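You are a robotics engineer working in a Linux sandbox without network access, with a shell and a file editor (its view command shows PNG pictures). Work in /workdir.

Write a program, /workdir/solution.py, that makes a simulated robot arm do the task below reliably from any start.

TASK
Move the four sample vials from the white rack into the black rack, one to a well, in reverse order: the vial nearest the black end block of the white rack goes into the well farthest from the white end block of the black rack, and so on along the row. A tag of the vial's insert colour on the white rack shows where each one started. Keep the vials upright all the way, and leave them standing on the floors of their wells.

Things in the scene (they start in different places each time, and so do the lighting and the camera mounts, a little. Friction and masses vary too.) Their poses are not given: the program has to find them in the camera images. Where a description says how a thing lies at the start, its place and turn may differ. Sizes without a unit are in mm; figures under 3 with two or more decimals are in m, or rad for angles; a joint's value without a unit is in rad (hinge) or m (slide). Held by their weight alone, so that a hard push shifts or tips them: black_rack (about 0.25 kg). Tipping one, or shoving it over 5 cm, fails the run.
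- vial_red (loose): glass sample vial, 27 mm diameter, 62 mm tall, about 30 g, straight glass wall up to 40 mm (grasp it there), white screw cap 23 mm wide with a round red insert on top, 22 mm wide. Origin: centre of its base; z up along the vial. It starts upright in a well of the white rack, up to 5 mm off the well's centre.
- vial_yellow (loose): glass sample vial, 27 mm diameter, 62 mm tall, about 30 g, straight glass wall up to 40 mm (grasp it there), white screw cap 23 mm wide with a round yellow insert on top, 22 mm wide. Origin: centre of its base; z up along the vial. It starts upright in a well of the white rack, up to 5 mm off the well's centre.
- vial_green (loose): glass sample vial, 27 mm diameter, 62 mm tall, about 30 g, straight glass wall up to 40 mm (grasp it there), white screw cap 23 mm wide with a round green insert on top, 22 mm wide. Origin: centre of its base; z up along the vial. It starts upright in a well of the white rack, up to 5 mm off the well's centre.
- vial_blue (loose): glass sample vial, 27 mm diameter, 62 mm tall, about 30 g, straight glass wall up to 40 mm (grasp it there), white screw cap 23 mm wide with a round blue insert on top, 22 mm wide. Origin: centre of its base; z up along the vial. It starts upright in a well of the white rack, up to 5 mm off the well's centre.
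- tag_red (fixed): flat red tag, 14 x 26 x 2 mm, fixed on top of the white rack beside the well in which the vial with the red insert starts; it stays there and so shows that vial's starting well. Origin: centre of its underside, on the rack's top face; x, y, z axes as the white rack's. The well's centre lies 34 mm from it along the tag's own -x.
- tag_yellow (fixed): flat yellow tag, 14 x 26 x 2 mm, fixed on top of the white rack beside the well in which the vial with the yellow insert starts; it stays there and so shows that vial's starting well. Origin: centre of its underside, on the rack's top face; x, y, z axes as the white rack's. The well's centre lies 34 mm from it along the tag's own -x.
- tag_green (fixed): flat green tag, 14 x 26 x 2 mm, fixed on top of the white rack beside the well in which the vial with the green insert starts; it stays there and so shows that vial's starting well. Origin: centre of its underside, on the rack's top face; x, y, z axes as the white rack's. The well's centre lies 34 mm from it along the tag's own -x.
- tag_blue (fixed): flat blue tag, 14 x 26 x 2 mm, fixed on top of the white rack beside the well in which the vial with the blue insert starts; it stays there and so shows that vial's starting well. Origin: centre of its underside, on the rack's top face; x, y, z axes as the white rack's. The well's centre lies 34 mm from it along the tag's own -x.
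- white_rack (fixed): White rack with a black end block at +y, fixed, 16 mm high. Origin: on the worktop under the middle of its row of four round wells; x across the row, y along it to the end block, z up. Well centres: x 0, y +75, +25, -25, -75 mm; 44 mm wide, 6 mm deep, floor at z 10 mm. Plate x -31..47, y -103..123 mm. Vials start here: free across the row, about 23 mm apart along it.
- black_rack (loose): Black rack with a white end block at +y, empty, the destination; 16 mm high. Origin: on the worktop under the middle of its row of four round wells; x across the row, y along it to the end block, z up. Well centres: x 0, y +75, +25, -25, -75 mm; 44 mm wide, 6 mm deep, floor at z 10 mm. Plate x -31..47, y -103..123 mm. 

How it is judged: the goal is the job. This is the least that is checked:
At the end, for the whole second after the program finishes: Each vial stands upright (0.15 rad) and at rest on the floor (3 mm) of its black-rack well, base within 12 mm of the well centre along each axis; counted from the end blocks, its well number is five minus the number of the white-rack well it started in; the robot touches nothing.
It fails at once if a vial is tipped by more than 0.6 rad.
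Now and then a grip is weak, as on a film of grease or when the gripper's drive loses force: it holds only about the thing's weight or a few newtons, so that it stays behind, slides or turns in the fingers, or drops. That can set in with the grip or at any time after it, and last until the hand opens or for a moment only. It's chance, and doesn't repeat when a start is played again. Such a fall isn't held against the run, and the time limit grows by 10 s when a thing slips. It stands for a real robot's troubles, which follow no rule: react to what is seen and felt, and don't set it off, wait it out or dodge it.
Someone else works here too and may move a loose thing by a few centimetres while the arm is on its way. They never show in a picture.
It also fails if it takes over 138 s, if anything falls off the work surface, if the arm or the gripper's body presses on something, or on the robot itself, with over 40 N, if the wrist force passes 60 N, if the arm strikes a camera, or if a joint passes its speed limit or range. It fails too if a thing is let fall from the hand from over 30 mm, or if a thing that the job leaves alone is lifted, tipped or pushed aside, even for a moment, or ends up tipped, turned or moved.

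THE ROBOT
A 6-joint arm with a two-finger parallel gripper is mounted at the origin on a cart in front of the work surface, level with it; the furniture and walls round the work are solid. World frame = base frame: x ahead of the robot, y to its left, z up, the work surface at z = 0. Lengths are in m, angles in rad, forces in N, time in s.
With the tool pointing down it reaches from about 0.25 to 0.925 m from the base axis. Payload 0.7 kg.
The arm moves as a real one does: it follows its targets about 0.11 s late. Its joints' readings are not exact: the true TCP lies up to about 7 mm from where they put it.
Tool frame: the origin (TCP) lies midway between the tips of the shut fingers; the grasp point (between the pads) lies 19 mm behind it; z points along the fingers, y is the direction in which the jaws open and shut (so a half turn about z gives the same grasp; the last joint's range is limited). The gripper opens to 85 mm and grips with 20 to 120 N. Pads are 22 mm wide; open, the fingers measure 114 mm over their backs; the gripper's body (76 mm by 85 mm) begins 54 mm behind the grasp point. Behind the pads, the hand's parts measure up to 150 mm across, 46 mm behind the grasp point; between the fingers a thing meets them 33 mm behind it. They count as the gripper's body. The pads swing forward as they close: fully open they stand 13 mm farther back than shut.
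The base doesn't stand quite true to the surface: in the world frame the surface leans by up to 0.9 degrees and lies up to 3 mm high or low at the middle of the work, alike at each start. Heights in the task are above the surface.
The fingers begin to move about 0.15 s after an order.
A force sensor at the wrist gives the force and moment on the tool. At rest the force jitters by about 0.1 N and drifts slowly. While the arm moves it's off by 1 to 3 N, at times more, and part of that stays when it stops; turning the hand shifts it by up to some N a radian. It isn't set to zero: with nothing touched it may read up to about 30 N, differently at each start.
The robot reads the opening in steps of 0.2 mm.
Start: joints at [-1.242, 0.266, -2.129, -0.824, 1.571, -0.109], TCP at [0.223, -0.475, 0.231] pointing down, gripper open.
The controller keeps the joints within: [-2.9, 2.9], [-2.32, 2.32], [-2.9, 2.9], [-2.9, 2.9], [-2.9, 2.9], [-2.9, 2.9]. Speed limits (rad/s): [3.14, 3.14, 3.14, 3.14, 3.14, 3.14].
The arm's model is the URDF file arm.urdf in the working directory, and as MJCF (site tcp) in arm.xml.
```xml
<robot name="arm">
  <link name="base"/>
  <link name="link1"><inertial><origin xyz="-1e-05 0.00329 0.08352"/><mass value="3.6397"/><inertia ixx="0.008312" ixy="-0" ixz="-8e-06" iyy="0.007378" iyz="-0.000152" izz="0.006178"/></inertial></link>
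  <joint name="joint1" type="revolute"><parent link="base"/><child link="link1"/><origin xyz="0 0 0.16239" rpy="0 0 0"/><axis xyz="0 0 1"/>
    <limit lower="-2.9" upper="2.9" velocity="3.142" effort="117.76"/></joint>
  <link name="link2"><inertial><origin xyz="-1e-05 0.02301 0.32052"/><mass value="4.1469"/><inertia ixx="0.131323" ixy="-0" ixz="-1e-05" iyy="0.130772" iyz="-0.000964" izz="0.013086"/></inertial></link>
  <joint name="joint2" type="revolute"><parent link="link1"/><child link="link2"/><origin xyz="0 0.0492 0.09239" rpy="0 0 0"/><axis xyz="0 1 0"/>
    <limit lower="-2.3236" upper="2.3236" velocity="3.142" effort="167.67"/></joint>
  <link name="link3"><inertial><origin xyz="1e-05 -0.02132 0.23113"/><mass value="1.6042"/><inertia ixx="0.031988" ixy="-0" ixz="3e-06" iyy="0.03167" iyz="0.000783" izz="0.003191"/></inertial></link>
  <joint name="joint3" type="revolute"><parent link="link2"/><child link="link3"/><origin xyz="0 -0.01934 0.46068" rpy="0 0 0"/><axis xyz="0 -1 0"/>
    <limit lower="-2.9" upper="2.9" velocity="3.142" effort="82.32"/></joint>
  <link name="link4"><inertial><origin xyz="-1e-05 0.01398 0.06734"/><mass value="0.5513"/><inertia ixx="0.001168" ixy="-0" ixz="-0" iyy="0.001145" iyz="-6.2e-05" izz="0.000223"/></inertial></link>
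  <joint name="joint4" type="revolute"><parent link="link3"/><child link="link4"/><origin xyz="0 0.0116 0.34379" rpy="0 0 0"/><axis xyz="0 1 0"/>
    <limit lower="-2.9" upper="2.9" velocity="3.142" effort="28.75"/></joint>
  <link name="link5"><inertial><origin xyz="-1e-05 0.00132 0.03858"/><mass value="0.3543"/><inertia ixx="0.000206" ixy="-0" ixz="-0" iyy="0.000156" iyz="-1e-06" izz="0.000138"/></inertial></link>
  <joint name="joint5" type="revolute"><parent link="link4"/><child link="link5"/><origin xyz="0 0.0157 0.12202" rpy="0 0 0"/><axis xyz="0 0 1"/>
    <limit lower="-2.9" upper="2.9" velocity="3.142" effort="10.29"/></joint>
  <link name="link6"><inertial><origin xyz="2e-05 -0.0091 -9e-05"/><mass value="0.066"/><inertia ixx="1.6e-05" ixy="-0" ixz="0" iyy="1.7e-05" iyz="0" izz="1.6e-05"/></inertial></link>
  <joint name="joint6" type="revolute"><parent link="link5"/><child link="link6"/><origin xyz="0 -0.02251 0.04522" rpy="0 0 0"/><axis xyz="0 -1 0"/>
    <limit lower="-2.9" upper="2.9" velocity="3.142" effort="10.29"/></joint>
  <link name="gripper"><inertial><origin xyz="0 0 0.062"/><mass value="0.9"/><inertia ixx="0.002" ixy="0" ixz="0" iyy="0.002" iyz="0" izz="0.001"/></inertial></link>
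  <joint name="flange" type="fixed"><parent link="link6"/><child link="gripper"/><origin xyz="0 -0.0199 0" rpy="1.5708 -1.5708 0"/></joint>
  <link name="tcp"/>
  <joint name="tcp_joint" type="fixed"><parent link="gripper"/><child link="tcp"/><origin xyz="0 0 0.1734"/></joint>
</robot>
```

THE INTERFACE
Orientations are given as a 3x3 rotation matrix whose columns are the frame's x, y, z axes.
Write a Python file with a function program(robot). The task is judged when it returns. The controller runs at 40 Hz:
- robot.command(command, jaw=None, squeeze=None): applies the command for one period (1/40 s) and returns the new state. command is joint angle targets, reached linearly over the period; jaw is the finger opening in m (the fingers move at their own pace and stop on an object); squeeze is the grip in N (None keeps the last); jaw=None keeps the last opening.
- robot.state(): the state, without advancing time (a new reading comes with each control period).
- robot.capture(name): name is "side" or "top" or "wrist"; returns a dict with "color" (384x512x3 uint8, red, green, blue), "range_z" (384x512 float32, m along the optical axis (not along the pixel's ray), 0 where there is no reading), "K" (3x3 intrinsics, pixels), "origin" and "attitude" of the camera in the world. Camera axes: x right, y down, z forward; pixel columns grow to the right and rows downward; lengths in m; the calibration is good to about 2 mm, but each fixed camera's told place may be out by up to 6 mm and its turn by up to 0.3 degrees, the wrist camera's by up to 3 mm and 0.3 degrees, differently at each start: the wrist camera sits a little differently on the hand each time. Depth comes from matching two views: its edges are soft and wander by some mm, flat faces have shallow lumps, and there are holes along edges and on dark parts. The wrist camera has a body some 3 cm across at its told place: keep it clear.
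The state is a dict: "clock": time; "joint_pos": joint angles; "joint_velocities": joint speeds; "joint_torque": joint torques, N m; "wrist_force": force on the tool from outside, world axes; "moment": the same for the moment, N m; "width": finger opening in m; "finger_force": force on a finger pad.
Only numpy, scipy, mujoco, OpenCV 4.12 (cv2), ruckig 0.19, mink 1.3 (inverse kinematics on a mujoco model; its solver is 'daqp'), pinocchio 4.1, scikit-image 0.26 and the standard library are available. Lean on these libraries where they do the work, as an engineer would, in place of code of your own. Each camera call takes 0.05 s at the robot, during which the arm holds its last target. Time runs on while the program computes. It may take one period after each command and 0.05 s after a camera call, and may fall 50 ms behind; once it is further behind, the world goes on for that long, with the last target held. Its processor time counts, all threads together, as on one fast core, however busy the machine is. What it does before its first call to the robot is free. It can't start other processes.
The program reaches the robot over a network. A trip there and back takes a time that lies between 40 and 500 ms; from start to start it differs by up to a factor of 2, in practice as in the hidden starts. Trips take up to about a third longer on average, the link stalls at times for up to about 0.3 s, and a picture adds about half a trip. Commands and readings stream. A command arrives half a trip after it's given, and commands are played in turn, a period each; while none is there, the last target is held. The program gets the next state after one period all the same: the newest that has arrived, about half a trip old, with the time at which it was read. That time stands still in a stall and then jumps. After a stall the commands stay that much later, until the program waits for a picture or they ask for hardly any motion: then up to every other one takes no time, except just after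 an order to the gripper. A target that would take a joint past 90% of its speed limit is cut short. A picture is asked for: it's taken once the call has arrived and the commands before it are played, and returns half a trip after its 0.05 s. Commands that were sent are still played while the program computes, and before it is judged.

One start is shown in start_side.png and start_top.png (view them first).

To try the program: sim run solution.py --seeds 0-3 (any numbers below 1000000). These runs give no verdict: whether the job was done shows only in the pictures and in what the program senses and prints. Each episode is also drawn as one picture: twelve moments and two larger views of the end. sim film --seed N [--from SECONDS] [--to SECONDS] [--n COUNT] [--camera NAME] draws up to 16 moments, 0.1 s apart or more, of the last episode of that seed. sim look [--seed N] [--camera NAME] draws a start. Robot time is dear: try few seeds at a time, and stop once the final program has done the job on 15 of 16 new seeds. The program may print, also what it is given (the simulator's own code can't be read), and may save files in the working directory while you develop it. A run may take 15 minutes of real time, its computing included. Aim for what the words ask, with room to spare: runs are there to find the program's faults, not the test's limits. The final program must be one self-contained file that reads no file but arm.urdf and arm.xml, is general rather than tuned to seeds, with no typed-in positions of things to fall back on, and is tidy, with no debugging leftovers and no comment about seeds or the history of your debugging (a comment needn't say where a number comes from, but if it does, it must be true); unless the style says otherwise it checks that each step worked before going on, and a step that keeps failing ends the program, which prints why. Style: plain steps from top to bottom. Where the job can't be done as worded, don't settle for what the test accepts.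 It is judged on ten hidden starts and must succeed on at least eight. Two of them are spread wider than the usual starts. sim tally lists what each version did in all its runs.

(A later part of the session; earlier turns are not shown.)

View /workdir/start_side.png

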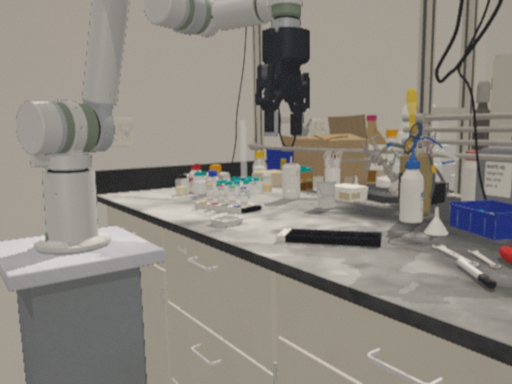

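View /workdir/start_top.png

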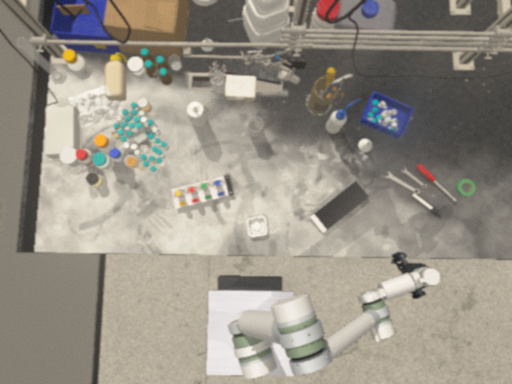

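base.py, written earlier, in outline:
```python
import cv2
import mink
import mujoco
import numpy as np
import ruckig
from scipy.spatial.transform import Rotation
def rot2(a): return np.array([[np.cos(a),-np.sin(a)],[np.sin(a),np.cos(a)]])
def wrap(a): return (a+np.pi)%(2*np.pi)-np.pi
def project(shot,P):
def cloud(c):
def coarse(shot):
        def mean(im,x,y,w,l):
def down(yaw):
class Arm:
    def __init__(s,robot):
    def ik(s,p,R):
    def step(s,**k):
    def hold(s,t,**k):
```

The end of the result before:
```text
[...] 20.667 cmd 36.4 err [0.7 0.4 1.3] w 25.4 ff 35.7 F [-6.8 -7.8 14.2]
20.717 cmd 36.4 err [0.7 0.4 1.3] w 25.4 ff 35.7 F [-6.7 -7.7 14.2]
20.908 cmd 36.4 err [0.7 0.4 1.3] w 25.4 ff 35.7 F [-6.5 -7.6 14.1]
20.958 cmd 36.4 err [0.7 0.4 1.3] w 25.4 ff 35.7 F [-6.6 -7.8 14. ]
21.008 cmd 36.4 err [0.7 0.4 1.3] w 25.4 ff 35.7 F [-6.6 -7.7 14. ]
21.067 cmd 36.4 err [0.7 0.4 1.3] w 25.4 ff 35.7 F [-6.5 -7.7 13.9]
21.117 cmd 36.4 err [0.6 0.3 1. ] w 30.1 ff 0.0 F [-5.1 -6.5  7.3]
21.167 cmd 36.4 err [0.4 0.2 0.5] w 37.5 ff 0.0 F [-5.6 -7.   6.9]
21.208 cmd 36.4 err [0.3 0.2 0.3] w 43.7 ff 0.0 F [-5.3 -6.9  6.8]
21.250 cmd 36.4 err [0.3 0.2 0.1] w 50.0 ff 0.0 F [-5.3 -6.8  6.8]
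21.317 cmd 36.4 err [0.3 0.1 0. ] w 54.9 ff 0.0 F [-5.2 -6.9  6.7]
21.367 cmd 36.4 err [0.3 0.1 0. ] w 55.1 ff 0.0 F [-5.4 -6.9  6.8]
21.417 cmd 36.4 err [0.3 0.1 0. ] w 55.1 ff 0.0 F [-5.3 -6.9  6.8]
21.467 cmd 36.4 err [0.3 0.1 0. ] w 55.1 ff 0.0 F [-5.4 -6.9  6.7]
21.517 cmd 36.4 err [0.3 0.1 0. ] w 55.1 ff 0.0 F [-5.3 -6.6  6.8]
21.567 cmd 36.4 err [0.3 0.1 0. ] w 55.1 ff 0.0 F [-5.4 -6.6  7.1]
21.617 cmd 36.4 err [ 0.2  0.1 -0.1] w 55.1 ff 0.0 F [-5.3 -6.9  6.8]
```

```bash
cd /workdir; cat > mock.py <<'E'
import mujoco,numpy as np,itertools
X='''<mujoco><option timestep="0.001" cone="elliptic" impratio="10" integrator="implicitfast"/>
<worldbody><geom type="plane" size="1 1 .1" friction=".6"/>
<body name="h" pos="0 0 {tip}" gravcomp="1"><joint name="x" type="slide" axis="1 0 0"/><joint name="y" type="slide" axis="0 1 0"/><geom type="sphere" size=".01" pos="0 0 .1" mass="5"/>
<body pos="0 .0175 .019"><joint name="a" type="slide" axis="0 -1 0" range="-.03 .0135" armature=".1" damping="{damp}"/><geom name="a" type="box" size=".011 .004 .019" mass=".02" priority="1" friction=".8" solref=".004 1" solimp=".95 .99 .001"/></body>
<body pos="0 -.0175 .019"><joint name="b" type="slide" axis="0 1 0" range="-.03 .0135" armature=".1" damping="{damp}"/><geom name="b" type="box" size=".011 .004 .019" mass=".02" priority="1" friction=".8" solref=".004 1" solimp=".95 .99 .001"/></body></body>
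<body name="v" pos="0 0 {h}"><freejoint/><geom type="cylinder" size=".0135 .02" pos="0 0 .02" mass=".024" friction=".6" solref=".005 1"/><geom type="cylinder" size=".0105 .004" pos="0 0 .044" mass=".003"/><geom type="cylinder" size=".0115 .007" pos="0 0 .055" mass=".003"/></body></worldbody>
<equality><joint joint1="a" joint2="b" solref=".004 1"/></equality>
<actuator><position joint="x" kp="20000" kv="600"/><position joint="y" kp="20000" kv="600"/><motor joint="a"/><motor joint="b"/></actuator></mujoco>'''
def run(h,v,ang,mode,k,dur):
    m=mujoco.MjModel.from_xml_string(X.format(h=h,tip=h+.016,damp=5)); d=mujoco.MjData(m); s=0;u=0;det=None;F=30
    for i in range(2600):
        t=i*.001; weak=.6<t<.6+dur; F=30;mu=.8
        if weak:
            if mode=='g': mu=k*.3/60
            else: F=k*.3/1.6
        m.geom_friction[[m.geom('a').id,m.geom('b').id],0]=mu
        m.dof_damping[2:4]=5 if F<30 else 5+395*(d.qvel[2]>.075)
        d.ctrl[2:]=F
        if det is None and t>.6 and (F<30 or d.qpos[2]>.0012): det=t
        u=np.clip(u+(-1 if det and t>det+.2 else 1)*.001,0,v); s+=u*.001
        d.ctrl[:2]=s*np.cos(ang),s*np.sin(ang); mujoco.mj_step(m,d)
    return np.arccos(np.clip(d.xmat[m.body('v').id][8],-1,1))
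for h in (.026,.04,.055,.09):
  for v in (.08,.14,.25):
    out=[]
    for ang in (0,.8,1.57):
        r=np.array([run(h,v,ang,mode,k,dur) for mode in 'gd' for k in (.2,.5,.8,.95) for dur in (.2,9)])
        out.append(f'ang {ang}: fell g{(r[:8]>1).sum()} d{(r[8:]>1).sum()} lean {((r>.15)&(r<1)).sum()}')
    print(h,v,' | '.join(out),flush=True)
E
python mock.py
```

```text
0.026 0.08 ang 0: fell g0 d0 lean 0 | ang 0.8: fell g0 d0 lean 0 | ang 1.57: fell g0 d0 lean 0
0.026 0.14 ang 0: fell g1 d0 lean 5 | ang 0.8: fell g1 d0 lean 2 | ang 1.57: fell g0 d0 lean 2
0.026 0.25 ang 0: fell g3 d0 lean 4 | ang 0.8: fell g4 d2 lean 2 | ang 1.57: fell g0 d4 lean 2
0.04 0.08 ang 0: fell g2 d0 lean 2 | ang 0.8: fell g0 d0 lean 1 | ang 1.57: fell g0 d0 lean 2
0.04 0.14 ang 0: fell g2 d0 lean 5 | ang 0.8: fell g2 d0 lean 6 | ang 1.57: fell g0 d0 lean 4
0.04 0.25 ang 0: fell g4 d0 lean 5 | ang 0.8: fell g2 d2 lean 9 | ang 1.57: fell g0 d4 lean 2
0.055 0.08 ang 0: fell g0 d0 lean 0 | ang 0.8: fell g0 d0 lean 0 | ang 1.57: fell g0 d0 lean 0
0.055 0.14 ang 0: fell g0 d0 lean 0 | ang 0.8: fell g0 d0 lean 0 | ang 1.57: fell g0 d0 lean 0
0.055 0.25 ang 0: fell g0 d0 lean 0 | ang 0.8: fell g0 d0 lean 0 | ang 1.57: fell g0 d0 lean 0
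0.09 0.08 ang 0: fell g0 d0 lean 0 | ang 0.8: fell g0 d0 lean 0 | ang 1.57: fell g2 d0 lean 0
0.09 0.14 ang 0: fell g0 d0 lean 0 | ang 0.8: fell g5 d0 lean 0 | ang 1.57: fell g0 d0 lean 0
0.09 0.25 ang 0: fell g3 d0 lean 0 | ang 0.8: fell g6 d0 lean 0 | ang 1.57: fell g0 d0 lean 0
```

```bash
cd /workdir; cat > solution.py <<'E'
"""Move four vials from the white rack into the black rack, in reverse order.

The overhead camera finds the racks roughly. Everything that needs precision (rack, vial, and
the vial's place in the hand) is measured with the wrist camera just before it is used, so that
errors of the joints and of the camera mount cancel.

A tool pose is an array (x, y, z, yaw, pitch): the TCP, the heading of the tool's x axis, and
its turn about the jaw axis away from pointing straight down. Units are m, rad, N and s.
"""
from dataclasses import dataclass

import cv2
import mink
import mujoco
import numpy as np
import ruckig
from scipy import ndimage, optimize, special
from scipy.spatial.transform import Rotation
from skimage.graph import route_through_array

cv2.setNumThreads(1)

# The things, from the task description. Wells are counted from the end block.
WELL_Y = np.array([0.075, 0.025, -0.025, -0.075])
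WELL_RADIUS, WELL_FLOOR, RACK_TOP, TAG_X = 0.022, 0.010, 0.016, 0.034
PLATE_CENTRE, PLATE_HALF = np.array([0.008, 0.010]), np.array([0.039, 0.113])
VIAL_HEIGHT, VIAL_RADIUS, INSERT_RADIUS = 0.062, 0.0135, 0.011
HUES = {"red": 1, "yellow": 27, "green": 66, "blue": 109}  # OpenCV's scale, 0..180

# How the job is done.
PERIOD = 1 / 40
GRASP_DEPTH = 0.044    # fingertips below the top of the cap: the pads lie on the straight glass
JAW_OPEN, SQUEEZE = 0.050, 30.0
CARRY_HEIGHT = 0.060   # of the vial's base; the fingertips then pass above the other caps
TRAVEL_HEIGHT = 0.140  # of the TCP, with an empty hand
SURVEY_HEIGHT = 0.185  # of the TCP, with a whole rack in view
FAST, CARRY_SPEED, NEAR_SPEED, TOUCH_SPEED = 0.35, 0.14, 0.09, 0.008
BUMP_FORCE, TOUCH_FORCE = 10.0, 3.0
ATTEMPTS = 5
UP = np.array([0.0, 0.0, 1.0])

# The hand, its camera and the wrist as balls in the tool frame: x, y, z, radius.
HAND_BALLS = np.array(
    [[0, side * y, z, r] for side in (-1, 1)
     for y, z, r in ((0.031, -0.012, 0.013), (0.036, -0.036, 0.015), (0.055, -0.066, 0.020))]
    + [[0, 0, -0.110, 0.050], [0, 0, -0.165, 0.045], [0, 0, -0.215, 0.050],
       [0.080, -0.017, -0.142, 0.025]])


class Failure(Exception):
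    """A step keeps failing and the job cannot go on."""


# ---------------------------------------------------------------- geometry

def turn(angle):
    c, s = np.cos(angle), np.sin(angle)
    return np.array([[c, -s], [s, c]])


def wrap(angle):
    return (angle + np.pi) % (2 * np.pi) - np.pi


def azimuth(points):
    return np.arctan2(points[..., 1], points[..., 0])


def apart(a, b):
    """Horizontal distance."""
    return np.linalg.norm(a[..., :2] - b[..., :2], axis=-1)


def attitude(pose):
    return Rotation.from_euler("ZXY", [pose[3], np.pi, pose[4]]).as_matrix()


def pose_at(point, yaw, pitch=0.0):
    return np.array([*point, yaw, pitch])


def sweep(points, start, end):
    """Poses along the points, with the wrist turning evenly from one pose to the other."""
    twist = np.linspace(start[3] - azimuth(start), end[3] - azimuth(end), len(points))
    return np.column_stack([points, azimuth(points) + twist,
                            np.linspace(start[4], end[4], len(points))])


def line(start, end):
    return sweep(np.linspace(start[:3], end[:3], 25), start, end)


def plate_distance(local):
    """Signed distance from a rack's outline, for points in the rack's frame."""
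    return (np.abs(local - PLATE_CENTRE) - PLATE_HALF).max(-1)


def well_distance(local):
    """Signed distance from the edge of the nearest well, for points in the rack's frame."""
    return np.hypot(local[..., :1], local[..., 1:] - WELL_Y).min(-1) - WELL_RADIUS


@dataclass
class Rack:
    origin: np.ndarray
    yaw: float

    def point(self, x, y, z):
        return self.origin + [*turn(self.yaw) @ [x, y], z]

    def well(self, number):
        return self.point(0, WELL_Y[number], WELL_FLOOR)

    def local(self, points):
        return (points[..., :2] - self.origin[:2]) @ turn(self.yaw)

    @property
    def row(self):
        return self.yaw + np.pi / 2


@dataclass
class Vial:
    cap: np.ndarray   # centre of the coloured insert
    axis: np.ndarray  # from base to cap

    @property
    def base(self):
        return self.cap - VIAL_HEIGHT * self.axis

    @property
    def tilt(self):
        return np.arccos(np.clip(self.axis[2], -1, 1))


# ---------------------------------------------------------------- seeing

class View:
    """One picture, with each pixel's place in the world and its height above the worktop."""

    def __init__(self, shot):
        self.colour, self.K = shot["color"], shot["K"]
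        self.origin, self.attitude = shot["origin"], shot["attitude"]
        depth = shot["range_z"]
        v, u = np.indices(depth.shape)
        to_ray = self.attitude @ np.linalg.inv(self.K)
        self.rays = np.dstack([u, v, np.ones_like(u)]) @ to_ray.T
        self.points = self.origin + self.rays * depth[..., None]
        self.valid = depth > 0
        self.hsv = cv2.cvtColor(self.colour, cv2.COLOR_RGB2HSV)
        self.plane = self.fit_worktop()
        self.height = self.points[..., 2] - self.worktop(self.points)

    def fit_worktop(self):
        points = self.points[::5, ::5][self.valid[::5, ::5]]
        points = points[np.abs(points[:, 2]) < 0.03]
        if len(points) < 100:
            raise Failure("the worktop is not in the picture")
        design = np.column_stack([points[:, :2], np.ones(len(points))])
        plane = np.array([0, 0, np.median(points[:, 2])])
        for band in (0.008, 0.005, 0.003, 0.002):
            near = np.abs(design @ plane - points[:, 2]) < band
            plane = np.linalg.lstsq(design[near], points[near, 2], rcond=None)[0]
        return plane

    def worktop(self, points):
        return points[..., :2] @ self.plane[:2] + self.plane[2]

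    def pixels(self, points):
        seen = (points - self.origin) @ self.attitude @ self.K.T
        return seen[..., :2] / seen[..., 2:]

    def coloured(self, name):
        hue = np.abs((self.hsv[..., 0].astype(int) - HUES[name] + 90) % 180 - 90)
        return (hue < 13) & (self.hsv[..., 1] > 95) & (self.hsv[..., 2] > 30)


def spot_racks(view):
    """Rough poses of the white and the black rack, from their pattern in the overhead picture."""
    cell, half = 0.004, 160
    middle = np.array([0.54, 0.0])  # of the part of the worktop that the arm reaches
    grid = np.moveaxis(np.mgrid[-half:half + 1, -half:half + 1], 0, -1) * cell
    world = np.dstack([grid + middle, view.worktop(grid + middle) + RACK_TOP])
    plan = cv2.remap(view.colour, view.pixels(world).astype(np.float32), None, cv2.INTER_LINEAR)
    high, low = plan.max(2).astype(np.float32), plan.min(2).astype(np.float32)
    searched = (np.abs(grid[..., 0]) < 0.26) & (np.linalg.norm(grid, axis=2) < 0.52)
    layers = np.log(high + 10), (high - low) / (high + 10), searched.astype(np.float32)

    def patch(layer, x, y, width, length):
        mean = cv2.blur(layer, (round(length / cell) | 1, round(width / cell) | 1))
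        return np.roll(mean, (-round(x / cell), -round(y / cell)), (0, 1))

    best = {"white": (0.15, None), "black": (0.4, None)}
    for degrees in range(0, 360, 5):
        warp = cv2.getRotationMatrix2D((half, half), -degrees, 1)
        light, chroma, inside = (cv2.warpAffine(layer, warp, layer.shape,
                                                borderMode=cv2.BORDER_REPLICATE) for layer in layers)
        block = patch(light, 0.008, 0.113, 0.068, 0.012)
        step = block - patch(light, 0.008, 0.092, 0.068, 0.012)
        plate = patch(light, 0.008, 0, 0.068, 0.196)
        around = np.minimum.reduce([patch(light, -0.040, 0, 0.012, 0.196),
                                    patch(light, 0.056, 0, 0.012, 0.196),
                                    patch(light, 0.008, -0.112, 0.068, 0.012)])
        tags = np.minimum.reduce([patch(chroma, TAG_X, y, 0.012, 0.020) for y in WELL_Y])
        gaps = sum(patch(chroma, TAG_X, y, 0.012, 0.012) for y in (-0.05, 0, 0.05)) / 3
        scores = {"white": np.minimum(tags - gaps, -0.3 * step) + 0.1 * np.minimum(-step, 1),
                  "black": np.minimum(around - plate, step) + 0.3 * (block - plate)}
        for name, score in scores.items():
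            _, peak, _, (j, i) = cv2.minMaxLoc(score * inside)
            if peak > best[name][0]:
                yaw = np.radians(degrees)
                best[name] = peak, Rack(np.array([*middle + turn(yaw) @ grid[i, j], 0.0]), yaw)
    return best["white"][1], best["black"][1]


def fit_rack(view, guess):
    """Fit the rack's top, well floors and surroundings to the depth near the guess, or None."""
    cell, reach = 0.003, 0.066
    points, height = view.points[::2, ::2], view.height[::2, ::2]
    near = view.valid[::2, ::2] & (plate_distance(guess.local(points)) < reach)
    levels = [points[near & (np.abs(height - z) < 0.002)] for z in (RACK_TOP, WELL_FLOOR, 0.0)]
    if len(levels[0]) < 150:
        return None
    levels = [level[::len(level) // 1500 + 1] for level in levels]

    def outside(local, level):
        """How far points lie outside the region that has their level."""
        plate, well = plate_distance(local), well_distance(local)
        return (np.maximum(plate, -well), well, -plate)[level]

    # Search widely, since the rack may have been moved.
    edges = [np.arange(-size, size, cell) for size in PLATE_HALF + 0.02 + reach]
    margin = round(reach / cell)
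    centres = np.dstack(np.meshgrid(*[e[:-1] + cell / 2 for e in edges], indexing="ij"))
    inner = centres[margin:-margin, margin:-margin] + PLATE_CENTRE
    top, floor, table = (outside(inner, level) < 0 for level in range(3))
    template = np.dstack([top, floor, table - 1.0]).astype(np.float32)
    best = -np.inf
    for yaw in guess.yaw + np.linspace(-0.4, 0.4, 17):
        turned = Rack(guess.origin, yaw)
        counts = np.dstack([np.histogram2d(*(turned.local(level) - PLATE_CENTRE).T, edges)[0]
                            for level in levels]).astype(np.float32)
        _, peak, _, (j, i) = cv2.minMaxLoc(cv2.matchTemplate(counts, template, cv2.TM_CCORR))
        if peak > best:
            best, start = peak, [*turned.point((i - margin) * cell, (j - margin) * cell, 0)[:2], yaw]

    def misses(pose):
        return [outside((level[:, :2] - pose[:2]) @ turn(pose[2]), n) for n, level in enumerate(levels)]

    pose = optimize.least_squares(lambda pose: special.expit(np.concatenate(misses(pose)) / 0.0012),
                                  start, x_scale=[0.001, 0.001, 0.01], max_nfev=20).x
    rack = Rack(np.array([*pose[:2], view.worktop(pose)]), pose[2])
    top_miss, _, table_miss = misses(pose)
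    on_plate = plate_distance(rack.local(levels[0])) < 0
    if on_plate.mean() < 0.4 or (top_miss[on_plate] > 0.002).mean() > 0.08 \
            or (table_miss > 0.003).mean() > 0.02:
        return None
    return rack


def read_tags(view, rack):
    """The tag colours of the white rack's wells, or None if they are not all told apart."""
    local = rack.local(view.points)
    on_top = view.valid & (np.abs(view.height - RACK_TOP) < 0.006)
    masks = {name: view.coloured(name) & on_top for name in HUES}
    colours = []
    for y in WELL_Y:
        votes = {name: (np.abs(local[mask] - [TAG_X, y]) < [0.008, 0.014]).all(1).sum()
                 for name, mask in masks.items()}
        colours.append(max(votes, key=votes.get))
        if votes[colours[-1]] < 25:
            return None
    return colours if len(set(colours)) == len(HUES) else None


def find_vial(view, colour, near, within):
    """The vial whose insert shows nearest to a place, or None."""
    mask = view.coloured(colour) & ~(view.valid & (view.height < 0.035))
    mask = cv2.morphologyEx(mask.astype(np.uint8), cv2.MORPH_OPEN, np.ones((3, 3)))
    count, labels, stats, _ = cv2.connectedComponentsWithStats(mask)
    core = (cv2.erode(mask, np.ones((5, 5))) > 0) & view.valid
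    found = None
    for label in range(1, count):
        if stats[label, cv2.CC_STAT_AREA] < 80:
            continue
        blob = labels == label
        face = view.points[blob & core]
        if len(face) < 30:
            continue
        centre = face.mean(0)
        frame = np.linalg.svd(face - centre, full_matrices=False)[2]
        axis = frame[2] * np.sign(frame[2] @ (view.origin - centre))
        rays = view.rays[blob]
        disc = view.origin + rays * ((centre - view.origin) @ axis / (rays @ axis))[:, None]
        offset, radius = cv2.minEnclosingCircle((1000 * (disc - centre) @ frame[:2].T).astype(np.float32))
        cap = centre + np.array(offset) / 1000 @ frame[:2]
        if abs(radius / 1000 - INSERT_RADIUS) < 0.0025 and apart(cap, near) < within:
            found, within = Vial(cap, axis), apart(cap, near)
    return found
E
cat > t1.py <<'E'
import pickle,glob,time
from solution import *
np.set_printoptions(precision=1,suppress=True)
for f in sorted(glob.glob('d/p2*')):
    shots,log,b=pickle.load(open(f,'rb'))
    t=time.process_time(); w,bl=spot_racks(View(shots[0])); print(w,bl,time.process_time()-t)
    for c in shots[1:]:
        t=time.process_time(); v=View(c); t1=time.process_time()
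        r=fit_rack(v,bl if 'black' in c['name'] else w); t2=time.process_time()
        print(c['name'],r and (r.origin*1e3,round(np.degrees(r.yaw),2)),v.plane*1e3,f'{t1-t:.3f} {t2-t1:.3f}', read_tags(v,r) if c['name']=='white_look' else '')
        if 'black' not in c['name']:
            for col in HUES:
                t=time.process_time();x=find_vial(v,col,w.origin,.15)
                if x: print('    ',col,x.cap*1e3,'h',round((x.cap[2]-v.worktop(x.cap))*1e3,1),'axis deg',np.degrees(x.axis[:2]),np.median(v.hsv[v.coloured(col)&(v.height>.05)],0),f'{time.process_time()-t:.3f}')
E
python t1.py
```

```text
Rack(origin=array([ 0.5, -0.3,  0. ]), yaw=np.float64(0.17453292519943295)) Rack(origin=array([0.4, 0.3, 0. ]), yaw=np.float64(3.0543261909900767)) 2.119488784
black_look (array([381.8, 317.5,   5.6]), np.float64(174.82)) [-4.  11.1  3.5] 0.015 0.274 
black_hover0 (array([381.9, 317.6,   5.4]), np.float64(174.9)) [-3.9 10.9  3.5] 0.354 0.273 
black_hover3 (array([382.4, 317.8,   6.1]), np.float64(174.93)) [-4.5 12.2  4. ] 0.053 0.272 
white_look (array([ 464.9, -267.9,   -1.3]), np.float64(8.13)) [ 0.2 13.2  2.2] 0.013 0.209 ['green', 'red', 'yellow', 'blue']
     red [ 461.6 -245.4   71.7] h 72.7 axis deg [-2.2 -0.6] [  2. 216. 164.] 0.009
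     yellow [ 467.  -293.7   71. ] h 72.6 axis deg [0.8 0.5] [ 24. 255. 197.] 0.007
     green [ 455.8 -193.1   72.4] h 72.7 axis deg [-0.3 -2.8] [ 66. 183. 127.] 0.007
     blue [ 477.8 -344.1   70.4] h 72.7 axis deg [-0.8 -1.3] [109. 187. 149.] 0.008
white_hover0 (array([ 465.2, -267.9,   -1.4]), np.float64(7.96)) [ 0.3 13.1  2. ] 0.134 0.243 
     red [ 461.6 -245.6   71.5] h 72.6 axis deg [-0.1 -1.3] [  2. 219. 160.] 0.010
     yellow [ 466.9 -293.9   70.8] h 72.6 axis deg [-0.3 -0.6] [ 24. 255. 195.] 0.009
     green [ 455.7 -193.7   72.2] h 72.7 axis deg [ 0.  -1.2] [ 67. 188. 124.] 0.009
white_hover3 (array([ 464.2, -268.4,   -0.7]), np.float64(8.1)) [-0.4 12.3  2.8] 0.014 0.260 
     yellow [ 466.4 -295.1   71.6] h 72.6 axis deg [-0.7 -0.8] [ 24. 225. 153.] 0.008
     blue [ 477.1 -345.2   70.9] h 72.6 axis deg [ 0.2 -2.6] [109. 187. 149.] 0.010
pre (array([ 463.6, -269.1,   -0.7]), np.float64(8.62)) [-0.1 12.2  2.6] 0.015 0.268 
     yellow [ 466.3 -295.3   71.6] h 72.6 axis deg [ 0.2 -0. ] [ 24. 228. 115.] 0.009
     blue [ 477.  -345.6   71. ] h 72.7 axis deg [-0.3 -0.1] [109. 188. 154.] 0.011
low (array([ 463.7, -269.6,   -0.7]), np.float64(8.47)) [-0.3 12.2  2.7] 0.014 0.237 
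     blue [ 477.  -346.1   71. ] h 72.6 axis deg [ 0.2 -0.8] [109. 200. 154.] 0.010
grip (array([ 464.7, -269.4,   -0.7]), np.float64(7.84)) [-0.4 12.1  2.7] 0.015 0.234 
     blue [ 475.  -346.8   71. ] h 72.6 axis deg [-0.6 -0.4] [108. 203. 155.] 0.011
lift (array([ 464.6, -268.4,   -0.7]), np.float64(7.71)) [-0.3 12.2  2.7] 0.015 0.284 
     blue [ 475.1 -346.9  151.7] h 153.4 axis deg [-0.5 -0.8] [108. 203. 153.] 0.011
set (array([ 464.6, -269.3,   -0.7]), np.float64(7.81)) [-0.2 12.   2.6] 0.013 0.239 
     blue [ 475.6 -347.2   70.9] h 72.6 axis deg [-0.6 -0.6] [108. 204. 156.] 0.011
end (array([ 464.1, -268.5,   -0.7]), np.float64(8.38)) [-0.2 12.1  2.6] 0.014 0.228 
     yellow [ 466.4 -295.1   71.6] h 72.6 axis deg [ 0.3 -0.8] [ 23. 221. 115.] 0.008
     blue [ 475.6 -346.7   71. ] h 72.6 axis deg [-0.6 -1. ] [109. 188. 153.] 0.010
Rack(origin=array([0.5, 0.3, 0. ]), yaw=np.float64(3.4033920413889427)) Rack(origin=array([ 0.7, -0.2,  0. ]), yaw=np.float64(5.323254218582705)) 0.6433678060000005
black_look (array([ 655.7, -257. ,    0.3]), np.float64(304.24)) [-6.6  8.   6.7] 0.014 0.286 
black_hover0 (array([ 656.4, -257.2,    0.7]), np.float64(304.35)) [-6.5  8.5  7.2] 0.014 0.289 
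black_hover3 (array([ 656.2, -256.9,   -0.2]), np.float64(304.29)) [-6.9  7.6  6.3] 0.014 0.292 
white_look (array([512.5, 292.4,   6.5]), np.float64(196.16)) [-2.2  8.4  5.2] 0.016 0.250 ['green', 'red', 'blue', 'yellow']
     red [517.7 269.8  78.9] h 72.5 axis deg [ 0.8 -1.4] [  1. 176. 111.] 0.008
     yellow [489.3 365.8  79.7] h 72.5 axis deg [-0.9 -0.2] [ 31. 216. 167.] 0.010
     green [534.6 222.3  78.1] h 72.2 axis deg [0.9 0.6] [ 65. 160. 125.] 0.008
     blue [506.7 316.6  79.2] h 72.4 axis deg [1.9 0.7] [111. 168. 115.] 0.009
white_hover0 (array([512.6, 292.8,   6.3]), np.float64(196.15)) [-1.8  8.1  4.8] 0.014 0.259 
     red [518.  270.   78.5] h 72.4 axis deg [ 0.5 -0.1] [  2. 194. 127.] 0.008
     green [534.9 222.6  78.1] h 72.4 axis deg [ 0.  -0.8] [ 65. 164. 125.] 0.008
     blue [506.8 316.5  78.9] h 72.4 axis deg [ 0.7 -0.6] [108. 185. 181.] 0.011
white_hover3 (array([512.5, 293.7,   7.1]), np.float64(195.9)) [-2.4  9.2  5.7] 0.014 0.240 
     yellow [489.4 367.3  80.2] h 72.3 axis deg [ 0.1 -0.6] [ 23. 210. 145.] 0.012
     blue [506.9 317.8  79.5] h 72.1 axis deg [ 1.4 -1.5] [110. 189. 183.] 0.010
pre (array([512.9, 294. ,   7.1]), np.float64(196.35)) [-2.5  9.3  5.6] 0.014 0.245 
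     yellow [489.5 367.6  80.2] h 72.4 axis deg [ 0.5 -1.7] [ 23. 214. 151.] 0.012
     blue [506.5 318.1  79.7] h 72.4 axis deg [ 1.8 -1.3] [110. 196. 192.] 0.009
low (array([512.9, 294.4,   7. ]), np.float64(196.18)) [-2.7  9.2  5.6] 0.013 0.251 
     yellow [489.4 368.1  80. ] h 72.3 axis deg [-0.9 -0.6] [ 24. 248. 153.] 0.009
grip (array([511.6, 294. ,   6.9]), np.float64(195.58)) [-2.7  9.4  5.6] 0.013 0.223 
     yellow [488.5 367.9  80.1] h 72.4 axis deg [ 0.8 -0.6] [ 24. 255. 155.] 0.009
lift (array([512.1, 293.6,   7.1]), np.float64(195.64)) [-2.7  9.3  5.8] 0.013 0.238 
     yellow [488.4 368.  158.7] h 150.9 axis deg [-0.1 -1. ] [ 24. 255. 147.] 0.011
set (array([511.8, 294. ,   7. ]), np.float64(195.49)) [-2.5  9.3  5.5] 0.013 0.219 
     yellow [489.1 368.3  80. ] h 72.3 axis deg [ 0.2 -0.3] [ 24. 255. 155.] 0.010
end (array([512.7, 293.7,   7.1]), np.float64(196.06)) [-2.5  9.4  5.6] 0.013 0.221 
     red [517.4 273.1  79.2] h 72.3 axis deg [-1.7 -3. ] [  1. 213. 188.] 0.008
     yellow [489.1 367.6  80.2] h 72.3 axis deg [ 0.5 -1.3] [ 23. 211. 153.] 0.010
     blue [506.4 317.6  79.6] h 72.2 axis deg [ 0.2 -3.2] [110. 190. 192.] 0.008
```

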